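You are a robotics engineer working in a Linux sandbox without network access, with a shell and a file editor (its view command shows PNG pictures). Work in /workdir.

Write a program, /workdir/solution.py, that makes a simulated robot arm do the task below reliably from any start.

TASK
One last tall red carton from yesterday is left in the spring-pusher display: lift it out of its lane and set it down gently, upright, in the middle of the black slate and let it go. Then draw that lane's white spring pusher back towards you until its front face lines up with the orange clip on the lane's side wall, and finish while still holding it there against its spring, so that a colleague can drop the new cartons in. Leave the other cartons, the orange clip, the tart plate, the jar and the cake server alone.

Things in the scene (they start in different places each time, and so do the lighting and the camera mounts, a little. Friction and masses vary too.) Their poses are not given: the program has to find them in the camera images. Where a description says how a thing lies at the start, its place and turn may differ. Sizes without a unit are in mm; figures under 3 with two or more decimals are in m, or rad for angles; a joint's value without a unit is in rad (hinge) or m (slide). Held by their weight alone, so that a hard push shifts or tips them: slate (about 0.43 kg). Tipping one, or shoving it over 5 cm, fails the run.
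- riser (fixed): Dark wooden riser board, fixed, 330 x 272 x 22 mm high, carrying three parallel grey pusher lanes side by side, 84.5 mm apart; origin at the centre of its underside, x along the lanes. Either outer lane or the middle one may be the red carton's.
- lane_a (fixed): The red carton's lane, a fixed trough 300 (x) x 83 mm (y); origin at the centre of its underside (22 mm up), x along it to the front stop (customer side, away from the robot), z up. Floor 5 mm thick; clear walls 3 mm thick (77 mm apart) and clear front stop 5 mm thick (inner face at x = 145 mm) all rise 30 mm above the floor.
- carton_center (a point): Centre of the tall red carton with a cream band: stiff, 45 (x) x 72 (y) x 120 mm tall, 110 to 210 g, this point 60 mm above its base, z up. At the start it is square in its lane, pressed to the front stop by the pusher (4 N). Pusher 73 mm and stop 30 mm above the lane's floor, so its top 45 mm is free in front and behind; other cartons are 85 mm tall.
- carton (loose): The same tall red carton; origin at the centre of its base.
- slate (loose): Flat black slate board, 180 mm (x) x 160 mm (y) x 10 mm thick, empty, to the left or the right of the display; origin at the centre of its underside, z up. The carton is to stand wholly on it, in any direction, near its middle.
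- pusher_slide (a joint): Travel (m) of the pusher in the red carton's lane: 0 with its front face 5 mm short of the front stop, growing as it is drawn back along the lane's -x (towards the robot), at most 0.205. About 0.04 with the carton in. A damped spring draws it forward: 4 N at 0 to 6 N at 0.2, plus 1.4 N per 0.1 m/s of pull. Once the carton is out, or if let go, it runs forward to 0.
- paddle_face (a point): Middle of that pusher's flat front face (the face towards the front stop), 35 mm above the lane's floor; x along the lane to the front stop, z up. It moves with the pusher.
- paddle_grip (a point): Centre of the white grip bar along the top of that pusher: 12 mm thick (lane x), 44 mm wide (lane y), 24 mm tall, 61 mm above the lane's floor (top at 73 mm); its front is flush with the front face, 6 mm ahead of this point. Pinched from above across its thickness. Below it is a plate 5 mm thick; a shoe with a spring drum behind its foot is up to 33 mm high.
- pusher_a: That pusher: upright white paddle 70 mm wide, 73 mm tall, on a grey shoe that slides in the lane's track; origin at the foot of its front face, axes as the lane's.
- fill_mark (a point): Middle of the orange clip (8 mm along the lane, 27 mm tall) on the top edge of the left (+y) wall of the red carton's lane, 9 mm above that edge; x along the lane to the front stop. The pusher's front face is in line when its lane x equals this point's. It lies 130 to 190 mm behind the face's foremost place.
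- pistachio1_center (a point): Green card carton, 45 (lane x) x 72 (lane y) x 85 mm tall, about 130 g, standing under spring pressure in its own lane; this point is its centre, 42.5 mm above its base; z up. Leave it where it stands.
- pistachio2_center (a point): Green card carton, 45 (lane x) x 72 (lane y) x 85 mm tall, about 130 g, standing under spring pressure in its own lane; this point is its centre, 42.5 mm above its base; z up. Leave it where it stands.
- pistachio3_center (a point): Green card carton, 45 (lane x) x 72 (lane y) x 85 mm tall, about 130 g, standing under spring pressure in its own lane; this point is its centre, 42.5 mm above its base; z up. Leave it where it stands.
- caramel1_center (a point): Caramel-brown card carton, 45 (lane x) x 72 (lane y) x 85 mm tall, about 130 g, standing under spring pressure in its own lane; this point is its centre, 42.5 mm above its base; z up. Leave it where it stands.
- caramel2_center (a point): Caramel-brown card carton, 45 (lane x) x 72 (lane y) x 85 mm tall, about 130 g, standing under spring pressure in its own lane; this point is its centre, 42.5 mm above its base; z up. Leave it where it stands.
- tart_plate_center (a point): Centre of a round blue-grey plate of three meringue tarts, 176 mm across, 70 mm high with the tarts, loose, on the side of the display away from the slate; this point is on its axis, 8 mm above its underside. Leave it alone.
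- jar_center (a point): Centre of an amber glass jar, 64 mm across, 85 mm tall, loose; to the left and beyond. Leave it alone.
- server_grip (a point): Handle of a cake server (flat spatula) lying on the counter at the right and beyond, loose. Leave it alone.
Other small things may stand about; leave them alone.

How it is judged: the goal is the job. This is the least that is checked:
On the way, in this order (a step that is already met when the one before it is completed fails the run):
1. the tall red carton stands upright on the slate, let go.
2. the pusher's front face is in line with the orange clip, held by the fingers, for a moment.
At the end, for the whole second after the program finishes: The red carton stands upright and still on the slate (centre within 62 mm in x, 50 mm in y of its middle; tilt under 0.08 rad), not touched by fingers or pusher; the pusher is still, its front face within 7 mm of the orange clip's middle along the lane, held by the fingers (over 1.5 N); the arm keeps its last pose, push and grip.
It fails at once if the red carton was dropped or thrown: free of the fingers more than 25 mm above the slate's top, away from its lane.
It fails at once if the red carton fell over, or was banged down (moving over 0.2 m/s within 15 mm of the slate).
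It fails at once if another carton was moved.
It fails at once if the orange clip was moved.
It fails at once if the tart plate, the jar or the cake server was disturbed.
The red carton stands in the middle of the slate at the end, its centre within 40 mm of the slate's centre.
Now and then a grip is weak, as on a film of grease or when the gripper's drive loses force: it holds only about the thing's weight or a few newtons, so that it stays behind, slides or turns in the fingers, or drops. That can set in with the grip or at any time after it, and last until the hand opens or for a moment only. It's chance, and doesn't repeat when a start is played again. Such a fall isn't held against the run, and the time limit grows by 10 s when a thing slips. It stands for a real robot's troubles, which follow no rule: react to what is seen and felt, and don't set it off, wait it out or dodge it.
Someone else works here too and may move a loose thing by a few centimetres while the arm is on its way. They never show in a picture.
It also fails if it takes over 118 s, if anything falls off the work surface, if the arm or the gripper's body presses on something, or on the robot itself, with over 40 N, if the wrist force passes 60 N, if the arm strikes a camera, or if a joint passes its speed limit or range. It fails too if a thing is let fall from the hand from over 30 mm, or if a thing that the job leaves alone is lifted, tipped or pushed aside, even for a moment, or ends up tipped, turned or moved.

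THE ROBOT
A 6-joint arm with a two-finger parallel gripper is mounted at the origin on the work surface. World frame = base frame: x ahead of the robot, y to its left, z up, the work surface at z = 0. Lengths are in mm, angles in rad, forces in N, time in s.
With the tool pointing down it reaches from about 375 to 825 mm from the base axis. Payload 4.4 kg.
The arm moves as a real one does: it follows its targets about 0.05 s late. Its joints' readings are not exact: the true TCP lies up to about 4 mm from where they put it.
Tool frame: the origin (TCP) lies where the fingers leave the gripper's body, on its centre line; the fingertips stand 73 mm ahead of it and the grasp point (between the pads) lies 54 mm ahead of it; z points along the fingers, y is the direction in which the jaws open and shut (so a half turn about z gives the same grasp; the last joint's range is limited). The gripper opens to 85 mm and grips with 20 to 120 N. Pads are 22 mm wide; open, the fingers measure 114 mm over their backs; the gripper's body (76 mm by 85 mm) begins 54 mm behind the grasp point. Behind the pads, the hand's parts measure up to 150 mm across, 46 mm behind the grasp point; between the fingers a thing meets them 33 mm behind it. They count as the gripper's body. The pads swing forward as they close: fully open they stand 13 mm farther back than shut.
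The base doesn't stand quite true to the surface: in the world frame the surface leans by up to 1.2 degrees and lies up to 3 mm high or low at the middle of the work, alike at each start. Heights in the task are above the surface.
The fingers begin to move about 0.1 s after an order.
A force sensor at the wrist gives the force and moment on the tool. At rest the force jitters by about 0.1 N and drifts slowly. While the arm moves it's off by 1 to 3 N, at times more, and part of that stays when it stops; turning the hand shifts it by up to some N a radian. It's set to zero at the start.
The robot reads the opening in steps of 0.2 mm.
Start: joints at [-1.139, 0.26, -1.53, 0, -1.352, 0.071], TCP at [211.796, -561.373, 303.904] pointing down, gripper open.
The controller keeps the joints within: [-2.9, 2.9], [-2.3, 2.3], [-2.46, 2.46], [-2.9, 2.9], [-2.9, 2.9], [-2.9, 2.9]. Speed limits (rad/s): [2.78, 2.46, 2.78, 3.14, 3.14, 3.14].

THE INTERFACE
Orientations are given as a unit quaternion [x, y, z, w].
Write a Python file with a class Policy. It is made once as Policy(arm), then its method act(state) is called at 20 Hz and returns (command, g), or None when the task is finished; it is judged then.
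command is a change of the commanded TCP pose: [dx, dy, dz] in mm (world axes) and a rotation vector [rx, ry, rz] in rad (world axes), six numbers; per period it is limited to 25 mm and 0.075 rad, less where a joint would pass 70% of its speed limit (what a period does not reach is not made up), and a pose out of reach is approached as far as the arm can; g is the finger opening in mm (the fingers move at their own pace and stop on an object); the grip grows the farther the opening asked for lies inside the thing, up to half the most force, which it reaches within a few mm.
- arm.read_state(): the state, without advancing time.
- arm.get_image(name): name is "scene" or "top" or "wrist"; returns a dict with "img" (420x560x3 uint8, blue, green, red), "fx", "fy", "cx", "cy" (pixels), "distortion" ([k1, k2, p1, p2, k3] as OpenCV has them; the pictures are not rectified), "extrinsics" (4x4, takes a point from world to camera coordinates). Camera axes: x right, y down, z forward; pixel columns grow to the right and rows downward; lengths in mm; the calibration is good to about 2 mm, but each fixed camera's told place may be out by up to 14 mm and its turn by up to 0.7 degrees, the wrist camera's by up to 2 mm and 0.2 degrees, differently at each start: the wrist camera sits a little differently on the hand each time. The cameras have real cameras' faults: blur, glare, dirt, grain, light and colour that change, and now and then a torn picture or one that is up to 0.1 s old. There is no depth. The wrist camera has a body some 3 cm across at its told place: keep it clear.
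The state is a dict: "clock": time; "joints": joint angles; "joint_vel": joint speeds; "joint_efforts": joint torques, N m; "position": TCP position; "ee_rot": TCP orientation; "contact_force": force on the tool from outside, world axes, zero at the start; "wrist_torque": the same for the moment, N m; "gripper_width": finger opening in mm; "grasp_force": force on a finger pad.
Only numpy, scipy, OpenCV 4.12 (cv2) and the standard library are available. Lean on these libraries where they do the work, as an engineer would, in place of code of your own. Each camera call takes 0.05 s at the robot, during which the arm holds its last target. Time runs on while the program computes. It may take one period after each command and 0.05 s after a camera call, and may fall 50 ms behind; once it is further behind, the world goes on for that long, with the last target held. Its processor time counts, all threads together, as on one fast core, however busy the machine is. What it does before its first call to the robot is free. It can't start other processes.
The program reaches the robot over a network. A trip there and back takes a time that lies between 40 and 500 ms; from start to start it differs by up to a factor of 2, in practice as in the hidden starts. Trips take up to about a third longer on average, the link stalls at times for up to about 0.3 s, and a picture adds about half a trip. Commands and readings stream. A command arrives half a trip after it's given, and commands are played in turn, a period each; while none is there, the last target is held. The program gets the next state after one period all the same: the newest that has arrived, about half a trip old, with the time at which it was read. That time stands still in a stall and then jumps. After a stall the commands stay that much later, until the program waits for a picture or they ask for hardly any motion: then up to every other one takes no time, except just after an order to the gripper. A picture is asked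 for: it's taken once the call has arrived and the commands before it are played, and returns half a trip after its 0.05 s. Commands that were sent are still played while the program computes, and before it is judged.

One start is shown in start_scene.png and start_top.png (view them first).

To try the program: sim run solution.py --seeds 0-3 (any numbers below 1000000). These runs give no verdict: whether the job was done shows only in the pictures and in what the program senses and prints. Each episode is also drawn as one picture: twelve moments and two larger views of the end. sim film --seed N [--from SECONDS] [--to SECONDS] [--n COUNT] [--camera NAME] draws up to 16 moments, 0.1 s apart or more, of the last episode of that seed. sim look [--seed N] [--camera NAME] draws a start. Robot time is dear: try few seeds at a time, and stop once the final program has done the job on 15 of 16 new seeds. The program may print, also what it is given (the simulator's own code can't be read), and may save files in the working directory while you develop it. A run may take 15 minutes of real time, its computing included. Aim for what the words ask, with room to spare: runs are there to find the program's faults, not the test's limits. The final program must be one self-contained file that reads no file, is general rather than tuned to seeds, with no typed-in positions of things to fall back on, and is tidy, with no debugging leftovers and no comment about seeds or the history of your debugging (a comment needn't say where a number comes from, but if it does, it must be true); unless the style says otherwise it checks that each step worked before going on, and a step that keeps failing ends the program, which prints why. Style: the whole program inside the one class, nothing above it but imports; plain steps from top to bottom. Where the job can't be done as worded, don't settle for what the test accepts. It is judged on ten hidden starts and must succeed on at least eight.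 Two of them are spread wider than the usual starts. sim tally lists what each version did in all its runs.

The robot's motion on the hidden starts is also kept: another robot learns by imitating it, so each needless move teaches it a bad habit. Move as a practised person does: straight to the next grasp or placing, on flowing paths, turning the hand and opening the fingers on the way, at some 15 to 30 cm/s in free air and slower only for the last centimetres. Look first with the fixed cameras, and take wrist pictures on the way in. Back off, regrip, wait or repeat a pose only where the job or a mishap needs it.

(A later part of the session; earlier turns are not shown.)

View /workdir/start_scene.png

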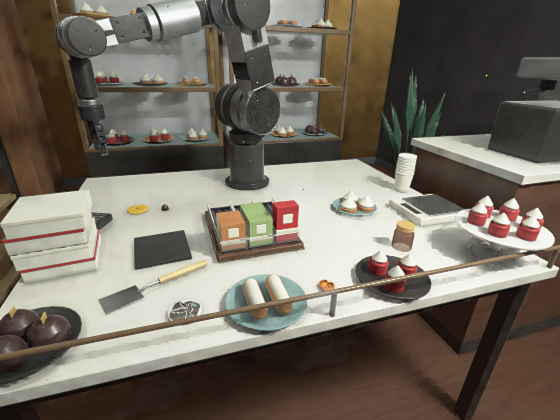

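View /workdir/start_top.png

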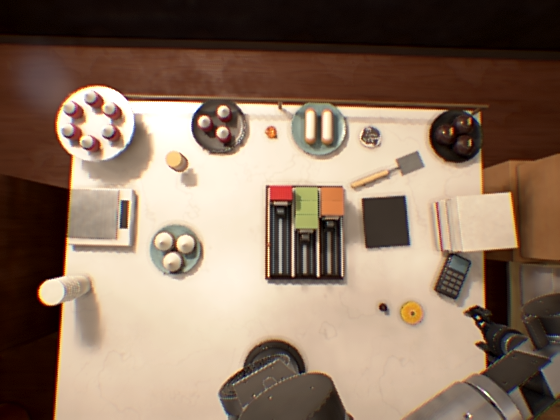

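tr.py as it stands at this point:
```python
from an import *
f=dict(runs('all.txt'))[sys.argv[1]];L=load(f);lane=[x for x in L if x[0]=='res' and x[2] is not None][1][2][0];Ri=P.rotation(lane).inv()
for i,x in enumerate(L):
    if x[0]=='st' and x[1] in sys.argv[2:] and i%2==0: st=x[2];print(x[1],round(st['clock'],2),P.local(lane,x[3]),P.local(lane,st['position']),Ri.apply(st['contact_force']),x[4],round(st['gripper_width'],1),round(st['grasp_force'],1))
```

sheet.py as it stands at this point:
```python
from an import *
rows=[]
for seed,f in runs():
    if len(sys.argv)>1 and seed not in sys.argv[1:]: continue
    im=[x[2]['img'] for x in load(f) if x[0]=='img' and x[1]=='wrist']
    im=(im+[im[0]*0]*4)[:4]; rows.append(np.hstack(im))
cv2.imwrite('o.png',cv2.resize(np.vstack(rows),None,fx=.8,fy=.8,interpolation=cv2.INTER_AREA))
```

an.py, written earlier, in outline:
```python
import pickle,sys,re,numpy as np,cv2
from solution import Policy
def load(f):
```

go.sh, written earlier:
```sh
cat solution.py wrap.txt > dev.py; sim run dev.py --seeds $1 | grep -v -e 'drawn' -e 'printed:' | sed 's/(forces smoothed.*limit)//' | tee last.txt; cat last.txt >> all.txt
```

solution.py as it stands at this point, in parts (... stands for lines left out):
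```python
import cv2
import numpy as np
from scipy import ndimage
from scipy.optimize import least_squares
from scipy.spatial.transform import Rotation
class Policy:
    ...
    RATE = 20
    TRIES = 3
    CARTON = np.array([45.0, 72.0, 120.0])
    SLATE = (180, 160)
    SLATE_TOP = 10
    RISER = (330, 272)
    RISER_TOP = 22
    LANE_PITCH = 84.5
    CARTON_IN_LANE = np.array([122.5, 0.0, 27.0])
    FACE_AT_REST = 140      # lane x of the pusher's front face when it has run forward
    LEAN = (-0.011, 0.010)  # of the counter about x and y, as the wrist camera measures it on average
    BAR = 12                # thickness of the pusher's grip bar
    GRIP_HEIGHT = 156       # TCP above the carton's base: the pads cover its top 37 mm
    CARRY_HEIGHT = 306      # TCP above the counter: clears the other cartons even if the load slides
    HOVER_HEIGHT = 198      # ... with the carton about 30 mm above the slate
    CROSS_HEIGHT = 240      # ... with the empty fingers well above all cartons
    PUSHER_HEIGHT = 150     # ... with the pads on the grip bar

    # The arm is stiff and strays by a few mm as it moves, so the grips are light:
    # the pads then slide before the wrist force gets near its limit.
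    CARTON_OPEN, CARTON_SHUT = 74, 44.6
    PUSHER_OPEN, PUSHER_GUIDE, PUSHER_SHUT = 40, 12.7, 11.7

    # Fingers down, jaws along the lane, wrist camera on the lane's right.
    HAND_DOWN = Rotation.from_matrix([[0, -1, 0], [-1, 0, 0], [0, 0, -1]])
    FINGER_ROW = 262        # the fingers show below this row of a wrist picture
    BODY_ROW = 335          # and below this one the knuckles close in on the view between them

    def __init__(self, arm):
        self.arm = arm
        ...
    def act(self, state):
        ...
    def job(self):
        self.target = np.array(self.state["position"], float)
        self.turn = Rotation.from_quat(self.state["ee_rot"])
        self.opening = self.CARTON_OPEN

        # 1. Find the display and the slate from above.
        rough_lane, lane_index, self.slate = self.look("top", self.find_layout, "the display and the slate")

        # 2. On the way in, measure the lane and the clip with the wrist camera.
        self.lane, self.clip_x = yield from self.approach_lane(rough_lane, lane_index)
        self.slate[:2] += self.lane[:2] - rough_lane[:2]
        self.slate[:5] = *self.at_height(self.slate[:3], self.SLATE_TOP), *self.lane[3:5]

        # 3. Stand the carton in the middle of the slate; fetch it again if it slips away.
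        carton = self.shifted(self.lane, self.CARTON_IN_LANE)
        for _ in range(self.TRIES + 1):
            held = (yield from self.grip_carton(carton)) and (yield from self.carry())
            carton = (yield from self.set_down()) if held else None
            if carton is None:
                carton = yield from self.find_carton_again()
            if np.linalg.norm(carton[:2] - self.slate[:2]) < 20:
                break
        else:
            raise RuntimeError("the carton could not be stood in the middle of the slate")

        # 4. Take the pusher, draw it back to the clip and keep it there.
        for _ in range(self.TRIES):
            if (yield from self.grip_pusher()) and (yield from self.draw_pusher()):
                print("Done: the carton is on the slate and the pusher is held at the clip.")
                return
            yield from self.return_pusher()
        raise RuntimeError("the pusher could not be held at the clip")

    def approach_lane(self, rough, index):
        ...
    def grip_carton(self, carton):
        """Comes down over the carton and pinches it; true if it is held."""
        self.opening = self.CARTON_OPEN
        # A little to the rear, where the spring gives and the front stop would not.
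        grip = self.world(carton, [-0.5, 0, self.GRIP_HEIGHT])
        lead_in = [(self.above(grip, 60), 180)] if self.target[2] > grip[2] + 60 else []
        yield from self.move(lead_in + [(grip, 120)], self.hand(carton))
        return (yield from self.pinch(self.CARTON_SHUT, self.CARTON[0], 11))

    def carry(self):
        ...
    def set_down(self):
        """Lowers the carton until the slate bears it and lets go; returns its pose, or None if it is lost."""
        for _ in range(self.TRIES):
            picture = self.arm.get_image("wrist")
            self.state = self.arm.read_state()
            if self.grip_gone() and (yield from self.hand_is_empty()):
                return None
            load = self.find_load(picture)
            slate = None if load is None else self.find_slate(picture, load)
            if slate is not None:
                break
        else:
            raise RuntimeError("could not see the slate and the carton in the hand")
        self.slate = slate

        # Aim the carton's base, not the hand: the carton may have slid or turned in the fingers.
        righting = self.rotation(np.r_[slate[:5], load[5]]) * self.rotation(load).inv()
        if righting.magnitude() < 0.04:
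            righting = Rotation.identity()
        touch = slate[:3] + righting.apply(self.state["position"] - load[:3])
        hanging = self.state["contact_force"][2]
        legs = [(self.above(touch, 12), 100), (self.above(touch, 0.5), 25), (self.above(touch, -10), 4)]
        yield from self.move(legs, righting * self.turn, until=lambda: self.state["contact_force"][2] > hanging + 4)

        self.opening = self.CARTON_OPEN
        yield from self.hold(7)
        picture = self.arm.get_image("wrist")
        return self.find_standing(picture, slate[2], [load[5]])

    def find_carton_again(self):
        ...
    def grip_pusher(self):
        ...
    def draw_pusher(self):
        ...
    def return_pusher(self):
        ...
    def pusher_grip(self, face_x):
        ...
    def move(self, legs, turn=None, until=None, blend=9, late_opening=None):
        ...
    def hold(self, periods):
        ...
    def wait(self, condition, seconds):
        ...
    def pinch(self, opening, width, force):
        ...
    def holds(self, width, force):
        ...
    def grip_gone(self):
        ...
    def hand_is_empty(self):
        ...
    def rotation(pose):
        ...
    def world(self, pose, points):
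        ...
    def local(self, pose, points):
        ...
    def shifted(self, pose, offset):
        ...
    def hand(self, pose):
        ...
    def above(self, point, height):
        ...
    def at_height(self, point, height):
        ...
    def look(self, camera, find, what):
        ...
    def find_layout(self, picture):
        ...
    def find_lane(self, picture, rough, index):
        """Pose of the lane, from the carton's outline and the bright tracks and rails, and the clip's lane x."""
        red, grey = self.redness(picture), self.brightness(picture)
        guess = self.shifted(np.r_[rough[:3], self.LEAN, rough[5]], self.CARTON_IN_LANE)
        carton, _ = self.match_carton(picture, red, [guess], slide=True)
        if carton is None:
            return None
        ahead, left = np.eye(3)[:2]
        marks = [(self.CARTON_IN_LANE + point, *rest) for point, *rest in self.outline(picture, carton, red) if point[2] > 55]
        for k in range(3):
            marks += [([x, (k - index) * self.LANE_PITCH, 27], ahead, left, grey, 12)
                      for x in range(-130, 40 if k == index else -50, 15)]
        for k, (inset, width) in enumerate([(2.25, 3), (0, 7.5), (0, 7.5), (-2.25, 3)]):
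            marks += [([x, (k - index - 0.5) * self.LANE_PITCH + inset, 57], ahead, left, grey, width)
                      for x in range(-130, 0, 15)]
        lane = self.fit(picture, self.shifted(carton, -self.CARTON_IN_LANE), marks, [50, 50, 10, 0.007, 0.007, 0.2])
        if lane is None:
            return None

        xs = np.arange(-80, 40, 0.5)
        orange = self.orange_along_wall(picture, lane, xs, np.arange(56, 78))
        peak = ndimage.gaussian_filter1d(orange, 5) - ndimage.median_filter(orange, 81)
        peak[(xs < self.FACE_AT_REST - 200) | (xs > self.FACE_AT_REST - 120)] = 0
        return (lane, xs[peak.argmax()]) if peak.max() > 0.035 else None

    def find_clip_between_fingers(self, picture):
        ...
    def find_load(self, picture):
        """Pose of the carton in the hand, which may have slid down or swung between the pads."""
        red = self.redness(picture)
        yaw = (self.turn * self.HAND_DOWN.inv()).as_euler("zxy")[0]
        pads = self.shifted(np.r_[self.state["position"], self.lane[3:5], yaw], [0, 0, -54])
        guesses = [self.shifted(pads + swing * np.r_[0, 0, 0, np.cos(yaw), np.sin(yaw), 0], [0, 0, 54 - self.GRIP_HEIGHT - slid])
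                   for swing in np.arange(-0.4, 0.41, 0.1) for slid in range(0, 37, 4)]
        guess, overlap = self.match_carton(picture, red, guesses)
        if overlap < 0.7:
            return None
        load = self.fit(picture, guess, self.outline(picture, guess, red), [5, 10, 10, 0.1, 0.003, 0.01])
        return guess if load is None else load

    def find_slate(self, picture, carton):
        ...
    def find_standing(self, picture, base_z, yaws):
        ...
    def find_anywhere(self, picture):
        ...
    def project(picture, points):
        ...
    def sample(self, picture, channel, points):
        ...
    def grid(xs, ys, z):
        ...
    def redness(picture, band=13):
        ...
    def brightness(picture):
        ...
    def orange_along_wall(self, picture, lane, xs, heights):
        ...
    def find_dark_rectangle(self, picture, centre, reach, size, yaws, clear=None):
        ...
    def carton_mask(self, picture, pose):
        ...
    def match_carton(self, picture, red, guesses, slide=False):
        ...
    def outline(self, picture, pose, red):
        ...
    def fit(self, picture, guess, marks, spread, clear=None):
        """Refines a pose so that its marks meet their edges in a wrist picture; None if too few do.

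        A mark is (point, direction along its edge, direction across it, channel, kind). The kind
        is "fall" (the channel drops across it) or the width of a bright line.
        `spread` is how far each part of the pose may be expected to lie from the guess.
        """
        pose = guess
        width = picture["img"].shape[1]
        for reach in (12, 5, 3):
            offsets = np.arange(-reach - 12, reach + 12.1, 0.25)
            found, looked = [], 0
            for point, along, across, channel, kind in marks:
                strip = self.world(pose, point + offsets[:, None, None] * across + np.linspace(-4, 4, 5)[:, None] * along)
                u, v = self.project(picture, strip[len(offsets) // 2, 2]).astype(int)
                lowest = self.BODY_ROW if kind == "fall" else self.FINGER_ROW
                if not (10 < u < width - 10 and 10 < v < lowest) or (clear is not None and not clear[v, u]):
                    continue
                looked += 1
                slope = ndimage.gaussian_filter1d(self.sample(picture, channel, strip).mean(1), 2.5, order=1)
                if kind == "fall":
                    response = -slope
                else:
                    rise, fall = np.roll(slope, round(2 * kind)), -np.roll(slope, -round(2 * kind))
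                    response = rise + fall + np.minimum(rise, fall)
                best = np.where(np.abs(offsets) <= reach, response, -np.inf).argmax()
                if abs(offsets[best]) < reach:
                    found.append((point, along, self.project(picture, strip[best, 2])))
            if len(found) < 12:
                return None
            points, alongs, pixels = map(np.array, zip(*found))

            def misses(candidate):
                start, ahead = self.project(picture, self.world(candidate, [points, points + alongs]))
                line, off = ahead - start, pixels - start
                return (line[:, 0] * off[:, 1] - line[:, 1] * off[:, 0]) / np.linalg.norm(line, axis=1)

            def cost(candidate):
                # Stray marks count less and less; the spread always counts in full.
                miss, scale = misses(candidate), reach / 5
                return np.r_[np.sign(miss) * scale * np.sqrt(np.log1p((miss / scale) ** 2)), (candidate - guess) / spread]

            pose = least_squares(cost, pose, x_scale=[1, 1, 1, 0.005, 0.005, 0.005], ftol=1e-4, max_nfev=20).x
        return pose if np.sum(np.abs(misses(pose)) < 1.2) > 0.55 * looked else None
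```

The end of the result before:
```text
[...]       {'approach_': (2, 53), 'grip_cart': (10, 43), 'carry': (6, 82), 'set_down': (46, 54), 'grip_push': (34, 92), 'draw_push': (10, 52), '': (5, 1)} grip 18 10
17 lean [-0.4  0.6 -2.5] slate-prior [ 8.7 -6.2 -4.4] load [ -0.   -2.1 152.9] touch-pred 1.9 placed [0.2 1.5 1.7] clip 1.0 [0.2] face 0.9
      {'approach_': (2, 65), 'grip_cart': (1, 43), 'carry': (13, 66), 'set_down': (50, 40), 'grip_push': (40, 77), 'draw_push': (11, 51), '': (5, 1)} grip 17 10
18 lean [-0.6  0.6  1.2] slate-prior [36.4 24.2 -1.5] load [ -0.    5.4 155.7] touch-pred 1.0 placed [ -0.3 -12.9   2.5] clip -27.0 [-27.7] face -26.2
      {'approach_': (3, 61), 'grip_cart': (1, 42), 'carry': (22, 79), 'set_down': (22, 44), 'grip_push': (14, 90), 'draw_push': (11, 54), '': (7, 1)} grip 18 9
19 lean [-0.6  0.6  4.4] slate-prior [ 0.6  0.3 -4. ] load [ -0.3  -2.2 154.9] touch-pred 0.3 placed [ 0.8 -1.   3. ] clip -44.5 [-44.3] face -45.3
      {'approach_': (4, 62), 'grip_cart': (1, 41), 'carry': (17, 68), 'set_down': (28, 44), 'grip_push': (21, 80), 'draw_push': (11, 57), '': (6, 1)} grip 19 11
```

```bash
cd /workdir; for s in 16 17 14; do python3 tr.py $s set_down; echo; done; python3 sheet.py 18 13 16
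```

View /workdir/o.png

```text
set_down 11.49 [-147.4  499.4  197.9] [-147.7  499.3  198.4] [ 0.   0.2 -1.9] 44.6 44.9 17.7
set_down 11.62 [-146.5  500.   196.8] [-147.7  499.4  198.7] [-0.4 -0.  -1.5] 44.6 44.9 17.7
set_down 11.71 [-143.6  501.9  193.2] [-147.7  499.4  198.7] [-0.2 -0.1 -1.6] 44.6 44.9 17.7
set_down 11.79 [-138.8  505.2  187.2] [-147.7  499.4  198.7] [-0.2  0.1 -1.6] 44.6 44.9 17.7
set_down 11.88 [-133.7  508.5  180.6] [-147.7  499.4  198.7] [-0.2  0.1 -1.5] 44.6 44.9 17.7
set_down 11.98 [-130.3  510.8  175.3] [-147.7  499.4  198.7] [-0.4 -0.  -1.7] 44.6 44.9 17.7
set_down 12.13 [-129.1  511.6  171.8] [-147.7  499.4  198.7] [-0.1  0.1 -1.7] 44.6 44.9 17.7
set_down 12.22 [-128.9  511.7  169.2] [-147.   500.2  198. ] [-0.7  0.1 -0.8] 44.6 44.9 17.7
set_down 12.33 [-128.9  511.7  166.7] [-143.3  502.8  193.8] [-0.6 -0.4 -0.1] 44.6 44.9 17.7
set_down 12.43 [-128.9  511.7  164.7] [-136.5  507.2  186.3] [-0.5 -0.5 -1.5] 44.6 44.9 17.7
set_down 12.51 [-128.9  511.7  163.4] [-132.1  509.7  178.5] [ 0.3 -0.6 -1.4] 44.6 44.9 17.7
set_down 12.59 [-128.9  511.7  162.7] [-129.8  510.6  170.4] [-0.4 -0.3 -2.3] 44.6 44.9 17.7
set_down 12.65 [-128.9  511.7  162.3] [-129.4  510.5  166.6] [-0.7 -0.7 -3.2] 44.6 44.9 17.7
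set_down 12.75 [-128.9  511.7  161.9] [-128.6  511.4  165.8] [-0.2 -0.4 -2.2] 44.6 44.9 17.7
set_down 12.92 [-128.9  511.7  161.5] [-127.   513.3  167.3] [-0.4  0.5 -1.9] 44.6 44.9 17.7
set_down 13.02 [-128.9  511.7  161.1] [-126.8  513.6  167.4] [-0.5 -0.3 -1.2] 44.6 44.9 17.7
set_down 13.12 [-128.9  511.7  160.7] [-127.5  512.7  165.8] [-0.5 -0.1 -2. ] 44.6 44.9 17.7
set_down 13.22 [-128.9  511.7  160.3] [-128.2  511.9  164.7] [-0.3 -0.2 -1.7] 44.6 44.9 17.7
set_down 13.32 [-128.9  511.7  159.9] [-128.3  511.8  164.4] [-0.3 -0.2 -1.4] 44.6 44.9 17.7
set_down 13.39 [-128.9  511.7  159.5] [-128.2  511.9  164.4] [-0.3 -0.1 -1.5] 44.6 44.9 17.7
set_down 13.49 [-128.9  511.7  159.1] [-128.   512.1  164.4] [-0.2 -0.  -1.4] 44.6 44.9 17.7
set_down 13.62 [-128.9  511.7  158.7] [-127.8  512.3  164.4] [-0.3  0.2 -1.3] 44.6 44.9 17.7
set_down 13.69 [-128.9  511.7  158.3] [-128.   512.1  163.8] [-0.1 -0.1 -1.3] 44.6 44.9 17.7
set_down 13.82 [-128.9  511.7  158.1] [-128.2  511.8  162.5] [ 0.4 -3.1 46.3] 74 44.9 20.9
set_down 13.92 [-128.9  511.7  158.1] [-128.2  511.8  162.3] [ 0.7 -3.  37.8] 74 44.9 20.2
set_down 14.01 [-128.9  511.7  158.1] [-128.2  511.8  162.3] [ 0.7 -3.  37.8] 74 44.9 20.2
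set_down 14.09 [-128.9  511.7  158.1] [-128.1  511.9  162.3] [-1.5 -6.1 40.5] 74 44.9 19.6

set_down 11.32 [-139.2  254.1  197.9] [-139.8  253.4  197. ] [ 0.3 -0.1 -1.1] 44.6 44.9 17.0
set_down 11.39 [-138.7  253.9  196.5] [-139.8  253.4  197. ] [ 0.  -0.2 -1.1] 44.6 44.9 17.0
set_down 11.49 [-137.2  253.1  191.8] [-139.8  253.4  197. ] [ 0.  -0.1 -1.1] 44.6 44.9 17.0
set_down 11.68 [-134.8  251.8  183.9] [-139.6  253.6  198. ] [ 0.  -0.2 -1.1] 44.6 44.9 17.0
set_down 11.75 [-132.3  250.6  175.9] [-139.5  253.7  198.2] [-0.  -0.  -1.1] 44.6 44.9 17.0
set_down 11.85 [-131.   249.8  170.1] [-139.5  253.7  198.4] [ 0.1 -0.3 -1.3] 44.6 44.9 17.0
set_down 11.93 [-130.6  249.6  166.7] [-139.5  253.7  198.4] [-0.1 -0.1 -1.1] 44.6 44.9 17.0
set_down 12.03 [-130.5  249.6  164.2] [-138.8  254.3  198.4] [-0.  -0.5 -0.7] 44.6 44.9 17.0
set_down 12.18 [-130.5  249.6  161.8] [-135.2  256.   195.6] [ 0.4  0.1 -1.2] 44.6 44.9 17.0
set_down 12.28 [-130.5  249.6  159.9] [-132.6  255.2  189.5] [ 0.3  1.1 -1.5] 44.6 44.9 17.0
set_down 12.37 [-130.5  249.6  158.9] [-130.4  253.1  180.2] [ 1.1 -0.1 -2. ] 44.6 44.9 17.0
set_down 12.46 [-130.5  249.6  158.4] [-131.1  250.4  171.9] [ 0.4 -0.7 -1.9] 44.6 44.9 17.0
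set_down 12.58 [-130.5  249.6  158. ] [-131.   249.   165.4] [-0.3  0.3 -1.3] 44.6 44.9 17.0
set_down 12.68 [-130.5  249.6  157.6] [-130.7  249.2  164.1] [ 0.1  0.2 -1. ] 44.6 44.9 17.0
set_down 12.78 [-130.5  249.6  157.2] [-130.1  249.6  163.5] [ 0.3  0.2 -0.9] 44.6 44.9 17.0
set_down 12.88 [-130.5  249.6  156.8] [-129.9  249.8  162.3] [ 0.3  0.  -1.2] 44.6 44.9 17.0
set_down 12.98 [-130.5  249.6  156.6] [-130.1  249.6  160.5] [-3.4  0.3 19. ] 74 44.9 20.2
set_down 13.02 [-130.5  249.6  156.6] [-130.1  249.6  160.3] [-1.  -0.1 42.1] 74 44.9 22.0
set_down 13.11 [-130.5  249.6  156.6] [-130.   249.6  160. ] [-2.7 -1.8 39.7] 74 44.9 20.8
set_down 13.28 [-130.5  249.6  156.6] [-130.   249.6  160. ] [-3.4 -2.1 41.8] 74 44.9 20.9

set_down 11.73 [ 52.8 270.3 197.9] [ 52.6 270.1 197.8] [-0.1 -0.  -1.4] 44.6 44.9 20.1
set_down 11.87 [ 53.2 270.3 196.4] [ 52.6 270.1 197.8] [-0.1  0.2 -1.5] 44.6 44.9 20.1
set_down 11.97 [ 54.5 270.1 191.6] [ 52.6 270.1 197.8] [ 0.1 -0.  -1.5] 44.6 44.9 20.1
set_down 12.06 [ 56.5 269.9 183.9] [ 52.6 270.1 197.8] [ 0.   0.1 -1.6] 44.6 44.9 20.1
set_down 12.16 [ 58.1 269.8 176.8] [ 52.6 270.1 197.8] [-0.2  0.2 -1.5] 44.6 44.9 20.1
set_down 12.26 [ 58.9 269.7 172.3] [ 52.6 270.2 197.8] [ 0.1  0.1 -1.6] 44.6 44.9 20.1
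set_down 12.36 [ 59.  269.7 169.5] [ 52.6 270.2 197.9] [ 0.   0.1 -1.5] 44.6 44.9 20.1
set_down 12.4 [ 59.  269.7 167. ] [ 52.7 270.2 198.1] [-0.2  0.1 -1.5] 44.6 44.9 20.1
set_down 12.5 [ 59.  269.7 164.8] [ 53.5 270.9 198.1] [ 0.2 -0.3 -1.8] 44.6 44.9 20.1
set_down 12.64 [ 59.  269.7 163.3] [ 54.1 271.4 198.1] [-0.6 -0.5 -1.1] 44.6 44.9 20.1
set_down 12.74 [ 59.  269.7 162.6] [ 56.  272.7 195.1] [ 0.4  0.8 -0.9] 44.6 44.9 20.1
set_down 12.88 [ 59.  269.7 162.2] [ 57.7 271.2 181.3] [ 1.   0.6 -1.7] 44.6 44.9 20.1
set_down 12.97 [ 59.  269.7 161.8] [ 57.9 269.4 171.5] [-0.6  0.2 -2.1] 44.6 44.9 20.1
set_down 13.07 [ 59.  269.7 161.4] [ 57.8 268.6 165.9] [-0.3  0.4 -2.6] 44.6 44.9 20.1
set_down 13.17 [ 59.  269.7 161.4] [ 58.2 268.8 165.2] [-2.9 -2.4 15.1] 74 45.1 21.4
set_down 13.27 [ 59.  269.7 161.4] [ 59.  269.4 165.1] [-3.3 -4.7 21.8] 74 45.1 19.9
set_down 13.37 [ 59.  269.7 161.4] [ 59.4 269.8 164.9] [-3.7 -5.5 29.2] 74 44.9 16.2
```

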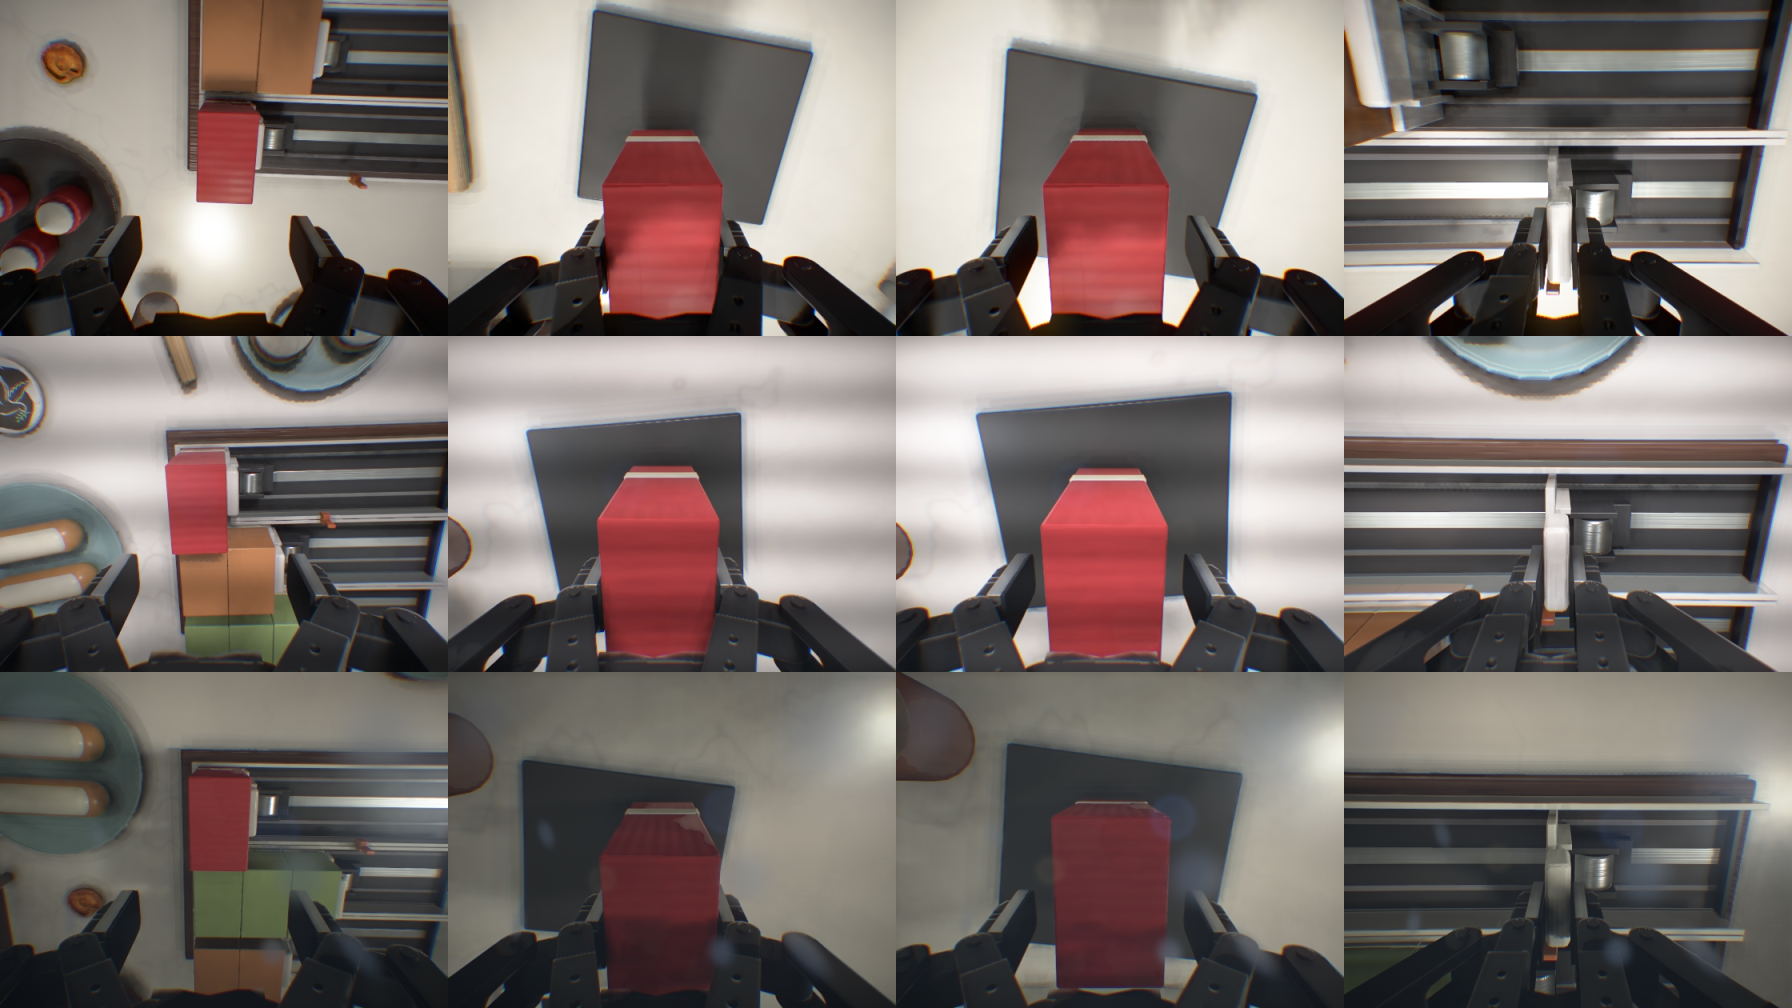

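```bash
cd /workdir; python3 - <<'E'
s=open('solution.py').read()
def between(a,b,new):
    global s
    i=s.index(a);j=s.index(b,i);s=s[:i]+new+s[j:]
between("        # Aim the carton's base","        self.opening = self.CARTON_OPEN\n        yield from self.hold(7)",'''        # Aim the carton's base, not the hand: the carton may have slid in the fingers.
        touch = slate[:3] + self.state["position"] - load[:3]
        hanging = self.state["contact_force"][2]
        # For the last centimetre the grip eases, so that the carton is not pressed down hard.
        eased = self.CARTON_SHUT + max(0, self.state["grasp_force"] / self.GRIP_PER_MM - 0.3)
        yield from self.move([(self.above(touch, 13), 100), (self.above(touch, 2), 25), (self.above(touch, -10), 5)],
                             until=lambda: self.state["contact_force"][2] > hanging + 4, late_opening=eased)

''')
s=s.replace("eased = self.CARTON_SHUT + max","eased = self.opening + max")
between('''        """Pose of the carton in the hand''',"        guess, overlap = self.match_carton(picture, red, guesses)\n",'''        """Pose of the carton in the hand, which may have slid down between the pads."""
        red = self.redness(picture)
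        hand = np.r_[self.state["position"], self.lane[3:5], (self.turn * self.HAND_DOWN.inv()).as_euler("zxy")[0]]
        guesses = [self.shifted(hand, [0, 0, -self.GRIP_HEIGHT - slid]) for slid in range(-4, 37, 2)]
''')
s=s.replace("[5, 10, 10, 0.1, 0.003, 0.01]","[5, 5, 10, 0.005, 0.003, 0.01]")
s=s.replace("""40, 12.7, 11.7
""","""40, 12.7, 11.7
    GRIP_PER_MM = 25        # N of grip for each mm that the opening asked for lies inside the carton
""")
open('solution.py','w').write(s)
E
cat > rp2.py <<'E'
from an import *
for seed,fn in runs('all.txt'):
    L=load(fn)
    for i,x in enumerate(L):
        if x[0]=='img':pic=x[2]
        if x[0]=='res' and x[1]=='find_load':
            P.__dict__.update(x[3]);ld=P.find_load(pic);print(seed,P.local(ld,P.state['position']),P.local(x[2],P.state['position']),np.degrees(x[2][3:]-P.lane[3:]))
E
python3 rp2.py; bash go.sh 16-23; python3 an.py
```

```text
12 [  0.3  -0.5 152.9] [  0.4  -1.8 153. ] [-0.8 -0.1  0. ]
13 [  1.8  -0.5 154.5] [  1.5  -1.9 154. ] [-0.7 -0.1  0. ]
14 [  0.7  -0.6 154.1] [  0.7  -1.6 153.8] [-0.6 -0.1  0. ]
15 [ -1.4  -0.9 152.3] [ -1.3  -1.1 152.2] [-0.2  0.1  0. ]
16 [  0.4   0.7 154.6] [  0.4  -0.6 154.6] [-0.9 -0.1  0. ]
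17 [ -0.  -0. 154.] [ -0.   -2.1 152.9] [-1.2 -0.1 -0.1]
18 [  1.1   0.5 155.3] [ -0.    5.4 155.7] [5.7 0.1 0. ]
19 [ -0.2  -1.5 155.2] [ -0.3  -2.2 154.9] [-0.5 -0.1 -0. ]
seed 16: ran (24.76 s, 0.57 s of it while the program computed)
  peaks : {'wrist_N': 25.49, 'joint_speed': 0.26}; upsets: ['slate was moved 20 mm at 9.8 s']
    d/L14155692.pk
    Done: the carton is on the slate and the pusher is held at the clip.
seed 17: ran (23.49 s, 0.59 s of it while the program computed)
  peaks : {'wrist_N': 17.81, 'joint_speed': 0.23}
    d/L14155768.pk
    Done: the carton is on the slate and the pusher is held at the clip.
seed 18: ran (24.57 s, 0.6 s of it while the program computed)
  peaks : {'wrist_N': 30.89, 'joint_speed': 0.21}; upsets: ['slate was moved 35 mm at 10.6 s']
    d/L14155736.pk
    Done: the carton is on the slate and the pusher is held at the clip.
seed 19: ran (23.27 s, 0.61 s of it while the program computed)
  peaks : {'wrist_N': 16.86, 'joint_speed': 0.22}
    d/L14155482.pk
    Done: the carton is on the slate and the pusher is held at the clip.
seed 20: ran (22.86 s, 0.56 s of it while the program computed)
  peaks : {'wrist_N': 24.48, 'joint_speed': 0.25}; upsets: ['slate was moved 26 mm at 9.5 s']
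    d/L14180454.pk
    Done: the carton is on the slate and the pusher is held at the clip.
seed 21: ran (23.72 s, 0.56 s of it while the program computed)
  peaks : {'wrist_N': 28.92, 'joint_speed': 0.22}
    d/L14180549.pk
    Done: the carton is on the slate and the pusher is held at the clip.
seed 22: ran (23.57 s, 0.65 s of it while the program computed)
  peaks : {'wrist_N': 22.08, 'joint_speed': 0.21}
    d/L14180322.pk
    MISS find_lane
    Done: the carton is on the slate and the pusher is held at the clip.
seed 23: ran (25.27 s, 0.58 s of it while the program computed)
  peaks : {'wrist_N': 21.43, 'joint_speed': 0.23}; upsets: ['slate was moved 27 mm at 10.0 s']
    d/L14181241.pk
    Done: the carton is on the slate and the pusher is held at the clip.
8 run
16 lean [-0.5  0.5 -9.9] slate-prior [20.2  7.1 -2.1] load [  0.2   0.3 154.3] touch-pred -0.1 placed [1.3 1.3 1.8] clip -6.0 [-5.5] face -5.0
      {'approach_': (2, 53), 'grip_cart': (2, 40), 'carry': (19, 82), 'set_down': (27, 56), 'grip_push': (24, 92), 'draw_push': (10, 52), '': (5, 1)} grip 19 9
17 lean [-0.5  0.6 -2.5] slate-prior [ 8.6 -6.2 -4. ] load [ -0.2  -0.8 153.7] touch-pred 0.8 placed [-0.6 -0.3  1.9] clip 1.0 [-0.1] face 1.2
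      {'approach_': (2, 65), 'grip_cart': (2, 43), 'carry': (10, 66), 'set_down': (17, 45), 'grip_push': (12, 77), 'draw_push': (11, 50), '': (5, 1)} grip 18 10
18 lean [-0.6  0.6  1.2] slate-prior [36.4 24.2 -1.4] load [  0.8   0.2 154.1] touch-pred 0.6 placed [0.9 1.2 1. ] clip -27.0 [-27.9] face -26.1
      {'approach_': (3, 61), 'grip_cart': (1, 41), 'carry': (22, 79), 'set_down': (30, 54), 'grip_push': (19, 89), 'draw_push': (10, 53), '': (6, 1)} grip 18 10
19 lean [-0.6  0.6  4.4] slate-prior [ 0.5  0.3 -4.1] load [ -0.3  -1.4 155.2] touch-pred -0.0 placed [ 0.6 -0.9  2.9] clip -44.5 [-44.6] face -45.9
      {'approach_': (3, 62), 'grip_cart': (2, 41), 'carry': (17, 68), 'set_down': (17, 47), 'grip_push': (15, 80), 'draw_push': (11, 57), '': (6, 1)} grip 19 11
20 lean [-0.5  0.4 -8.9] slate-prior [-12.7  23.   -3.6] load [  0.4   0.  152. ] touch-pred 2.2 placed [-0.   1.3  1.9] clip 5.0 [4.9] face 4.9
      {'approach_': (3, 65), 'grip_cart': (11, 42), 'carry': (13, 68), 'set_down': (25, 43), 'grip_push': (18, 80), 'draw_push': (10, 50), '': (5, 1)} grip 18 9
21 lean [-0.7  0.6 10.1] slate-prior [ 6.4 -5.4 -2.7] load [  0.4  -0.4 152.1] touch-pred 2.4 placed [0.7 0.9 1.4] clip -14.5 [-14.8] face -14.1
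      {'approach_': (2, 73), 'grip_cart': (2, 43), 'carry': (20, 67), 'set_down': (30, 43), 'grip_push': (22, 78), 'draw_push': (11, 52), '': (5, 1)} grip 20 10
22 lean [-0.7  0.5 10.1] slate-prior [-3.1  2.  -2.9] load [  0.7  -0.6 153.3] touch-pred 1.7 placed [ 0.1 -0.5  2. ] clip -43.0 [-44.7] face -43.5
      {'approach_': (3, 75), 'grip_cart': (1, 42), 'carry': (21, 54), 'set_down': (21, 42), 'grip_push': (11, 64), 'draw_push': (12, 57), '': (6, 1)} grip 18 11
23 lean [-0.6  0.6  7.4] slate-prior [26.4 27.3 -1.5] load [  0.9   0.9 153.9] touch-pred 0.7 placed [0.3 0.8 2.9] clip -33.0 [-31.7] face -31.9
      {'approach_': (2, 60), 'grip_cart': (3, 47), 'carry': (21, 69), 'set_down': (19, 53), 'grip_push': (14, 83), 'draw_push': (11, 57), '': (6, 1)} grip 19 10
```

```bash
cd /workdir; cat > dbg.py <<'E'
from an import *
import solution
L=load(dict(runs('all.txt'))[sys.argv[1]]);pics=[x[2] for x in L if x[0]=='img']
o=solution.least_squares;ims=[]
def ls(cost,p,**k):
    r=o(cost,p,**k);m=cost.__closure__[cost.__code__.co_freevars.index('misses')].cell_contents
    px=m.__closure__[m.__code__.co_freevars.index('pixels')].cell_contents
    im=cv2.resize(pics[1]['img'],None,fx=1.6,fy=1.6)
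    for u,e in zip(px,m(r.x)): cv2.circle(im,tuple(((u+.5)*1.6).astype(int)),2,(0,255,0) if abs(e)<1.2 else (255,0,0),-1)
    ims.append(im);print(r.x[:3],np.degrees(r.x[3:]),r.nfev,r.cost,len(px));return r
solution.least_squares=ls
lay=P.find_layout(pics[0]);print(lay,np.degrees(lay[0][5]))
print(P.find_lane(pics[1],*lay[:2]))
cv2.imwrite('o.png',np.hstack([ims[0],ims[-1]]))
E
python3 dbg.py 22; ls -t pics | head -8
```

View /workdir/o.png

```text
(array([ 487.1, -130.2,    0. ,    0. ,    0. ,    0.1]), 0, array([ 542.5, -312.2,   10. ,    0. ,    0. ,   -0.1])) 6.8754935415699165
[ 492.1 -127.5    3.4] [0.5 1.5 6.6] 7 184.02644962174685 58
[ 495.  -127.7    0. ] [-0.2  0.5  6.3] 12 39.81728819451366 54
[ 495.2 -128.     0.2] [-0.5  0.5  6.3] 8 15.542706290890761 52
None
film_52_23.png
film_52_22.png
film_52_21.png
film_52_20.png
film_52_19.png
film_52_18.png
film_52_17.png
film_52_16.png
```

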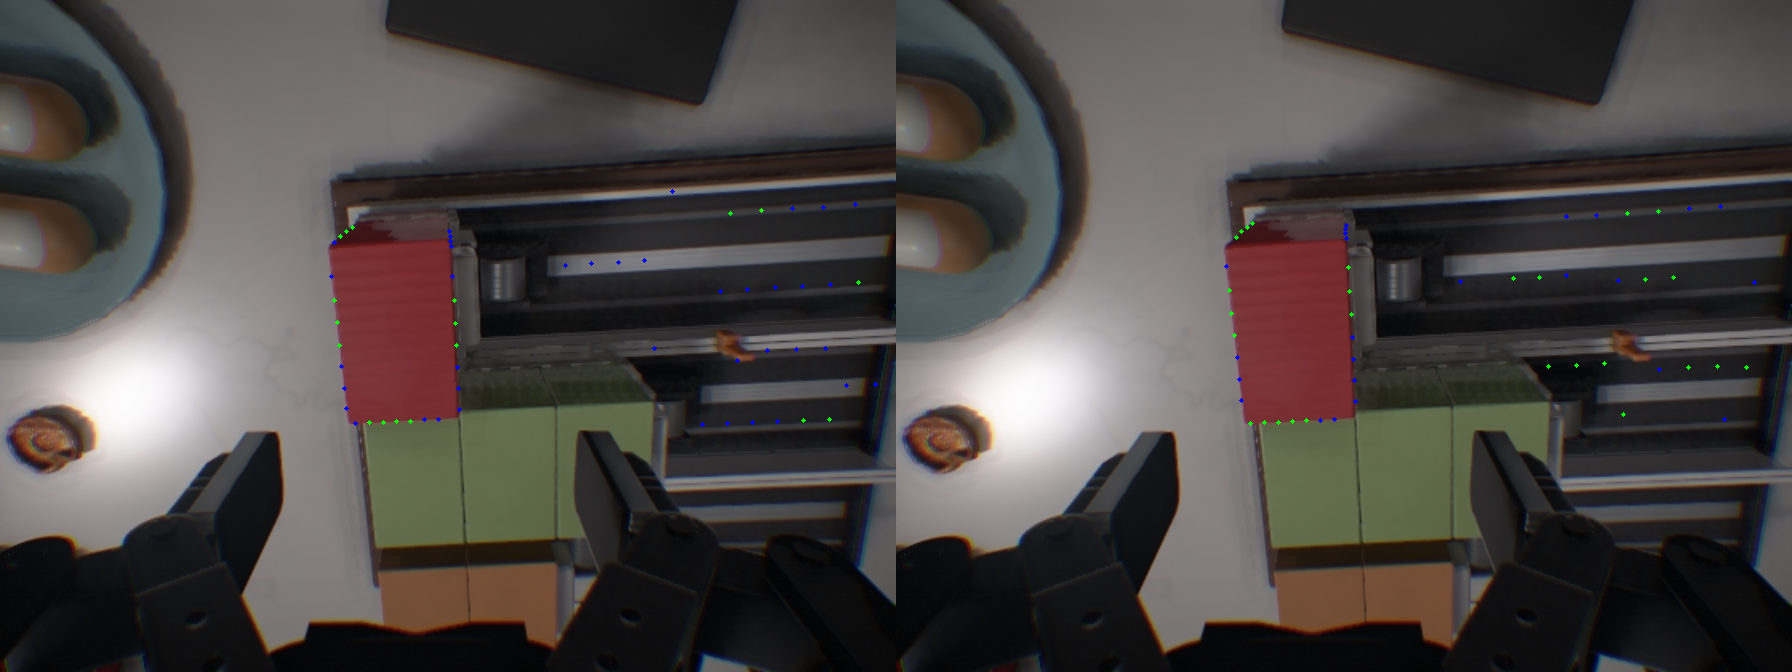

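```bash
cd /workdir; python3 - <<'E'
s=open('solution.py').read()
def between(a,b,new):
    global s
    i=s.index(a);j=s.index(b,i);s=s[:i]+new+s[j:]
between("        ahead, left = np.eye(3)[:2]","        lane = self.fit(",'''
        # Swing the lane about the carton until its centre track lies on the brightest strip.
        turned = [carton + [0, 0, 0, 0, 0, swing] for swing in np.arange(-0.12, 0.121, 0.005)]
        track = self.grid(np.arange(-130, 30, 4), np.arange(-4, 5, 2), 27) - self.CARTON_IN_LANE
        carton = max(turned, key=lambda pose: self.sample(picture, grey, self.world(pose, track)).mean())

        ahead, left = np.eye(3)[:2]
        marks = [(self.CARTON_IN_LANE + point, *rest) for point, *rest in self.outline(picture, carton, red) if point[2] > 55]
        for k in range(3):
            marks += [([x, (k - index) * self.LANE_PITCH, 27], ahead, left, grey, 12)
                      for x in range(-130, 40 if k == index else -50, 15)]
        for k, (inset, width) in enumerate([(2.25, 3), (0, 7.5), (0, 7.5), (-2.25, 3)]):
            marks += [([x, (k - index - 0.5) * self.LANE_PITCH + inset, 57], ahead, left, grey, width)
                      for x in range(-130, 0, 15)]
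''')
s=s.replace("(12, 5, 3)","(10, 5, 3)")
open('solution.py','w').write(s)
E
cat > rp3.py <<'E'
from an import *
seen=set()
for seed,fn in runs('all.txt')+runs('old.txt'):
    if seed in seen: continue
    seen.add(seed);pics=[x[2] for x in load(fn) if x[0]=='img']
    l,i,s=P.find_layout(pics[0]);out=[]
    sc=[P.find_dark_rectangle(pics[0],[560,0,z],r,sz,np.arange(-.6,.61,.04))[1] for z,r,sz in((22,(250,400),P.RISER),(10,(270,560),P.SLATE))]
    r0=P.find_lane(pics[1],l,i)
    for d in(-.07,.07):
        l2=P.shifted(P.shifted(l,P.CARTON_IN_LANE)+[0,0,0,0,0,d],-P.CARTON_IN_LANE);r=P.find_lane(pics[1],l2,i)
        out+=[None if r is None else np.r_[r[0][:3]-r0[0][:3],np.degrees(r[0][5]-r0[0][5]),r[1]-r0[1]]]
    print(seed,np.round(sc,2).tolist(),r0[0][:3]-l[:3],np.degrees([r0[0][5]-l[5]]),r0[1],*out)
E
python3 rp3.py
```

View /workdir/pics/film_52_23.png

```text
12 [0.49000000953674316, 0.800000011920929] [-1.3 -6.5  0.2] [-3.3] 0.0 [-0. -0. -0.  0.  0.] [-0. -0. -0.  0.  0.]
13 [0.4699999988079071, 0.800000011920929] [-14.2  -4.1   0.1] [-2.2] -17.5 [ 0.  0. -0. -0.  0.] [ 0.  0. -0. -0.  0.]
14 [0.5699999928474426, 0.7900000214576721] [ 4.8 -8.  -0.8] [-1.3] -6.5 [-0.1  0.   0.   0.   0.5] [-0.  0.  0.  0.  0.]
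15 [0.7300000190734863, 0.7799999713897705] [ -1.2 -13.7   2.1] [-0.5] -46.0 [-0.  0. -0.  0.  0.] [ 0.  -0.   0.1 -0.   0. ]
16 [0.6800000071525574, 0.800000011920929] [ 9.3 -0.1  2.9] [1.5] -6.0 [ 0.   0.  -0.1 -0.   0. ] [ 0.   0.  -0.1 -0.   0. ]
17 [0.5600000023841858, 0.7900000214576721] [10.9 -7.8  1.9] [-2.6] 1.0 [-0.  0. -0.  0.  0.] [-0.1 -0.   0.  -0.   0. ]
18 [0.6700000166893005, 0.800000011920929] [ -8.3 -11.1   2.1] [-1.] -27.0 [ 0.  0. -0.  0.  0.] [ 0.  0. -0.  0.  0.]
19 [0.6499999761581421, 0.6200000047683716] [-13.5 -19.2   0.4] [-0.2] -44.5 [ 0. -0. -0.  0.  0.] [-0.1  0.  -0.1  0.   0. ]
20 [0.6800000071525574, 0.800000011920929] [-0.4  5.3  0.3] [0.3] 5.0 [-0.   0.  -0.1 -0.   0. ] [-0.  0.  0.  0.  0.]
21 [0.550000011920929, 0.800000011920929] [-11.6  -5.6  -1.1] [-1.4] -14.0 [ 0.1 -0.   0.  -0.   0. ] [ 0.1  0.  -0.1  0.  -0.5]
22 [0.47999998927116394, 0.800000011920929] [ 8.7 -7.1  0.1] [3.3] -42.5 [ 0.  -0.  -0.1 -0.  -0.5] [0. 0. 0. 0. 0.]
23 [0.7099999785423279, 0.800000011920929] [-2.8  1.7  1.2] [2.8] -33.0 [ 0.   0.  -0.1  0.   0. ] [ 0.   0.  -0.1  0.   0. ]
0 [0.5400000214576721, 0.6399999856948853] [-14.2   8.6   1.4] [-0.6] -14.0 [ 0.   0.  -0.1  0.   0. ] [-0. -0. -0.  0.  0.]
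1 [0.6000000238418579, 0.800000011920929] [  7.8 -15.8  -0.8] [-1.7] -5.0 [-0.  0.  0.  0.  0.] [0. 0. 0. 0. 0.]
2 [0.7099999785423279, 0.800000011920929] [-11.2 -10.    0.4] [0.1] 0.0 [ 0. -0.  0. -0.  0.] [ 0.  -0.   0.1 -0.   0. ]
3 [0.5400000214576721, 0.7900000214576721] [-1.9 20.5  1. ] [-1.3] -7.0 [ 0.  0. -0. -0.  0.] [ 0.  0. -0.  0.  0.]
4 [0.5699999928474426, 0.800000011920929] [ 7.3 -0.6 -1.6] [-0.2] -25.5 [-0.  0. -0. -0.  0.] [ 0.  0. -0. -0.  0.]
5 [0.6299999952316284, 0.7300000190734863] [ 2.1  1.6 -2.1] [-2.5] 8.0 [ 0.  -0.   0.1 -0.   0. ] [-0.1  0.   0.   0.   0.5]
6 [0.6600000262260437, 0.800000011920929] [1.1 2.2 1.2] [0.5] -14.5 [ 0.   0.  -0.1  0.   0. ] [ 0.   0.  -0.1  0.   0. ]
7 [0.6200000047683716, 0.800000011920929] [ 0.1 -6.4  2. ] [0.9] -47.5 [-0.  -0.   0.2  0.   0.5] [ 0.  -0.   0.1  0.   0.5]
8 [0.75, 0.800000011920929] [-1.4 -0.9  1.7] [2.2] -29.0 [ 0.1  0.  -0.   0.   0. ] [ 0.  0. -0.  0.  0.]
9 [0.5600000023841858, 0.800000011920929] [-18.4  -2.5  -1.3] [-0.4] -31.5 [ 0.1 -0.  -0.  -0.   0. ] [ 0.   0.  -0.1 -0.   0. ]
10 [0.6499999761581421, 0.800000011920929] [ 2.6  0.7 -0.9] [-0.6] -41.5 [-0.1 -0.   0.1 -0.   0. ] [-0.1 -0.   0.1 -0.   0.5]
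11 [0.28999999165534973, 0.7300000190734863] [10.6 -5.6  0.5] [-0.4] -22.0 [-0.   0.1 -0.2  0.   0. ] [ 0.   0.  -0.1  0.   0. ]
```

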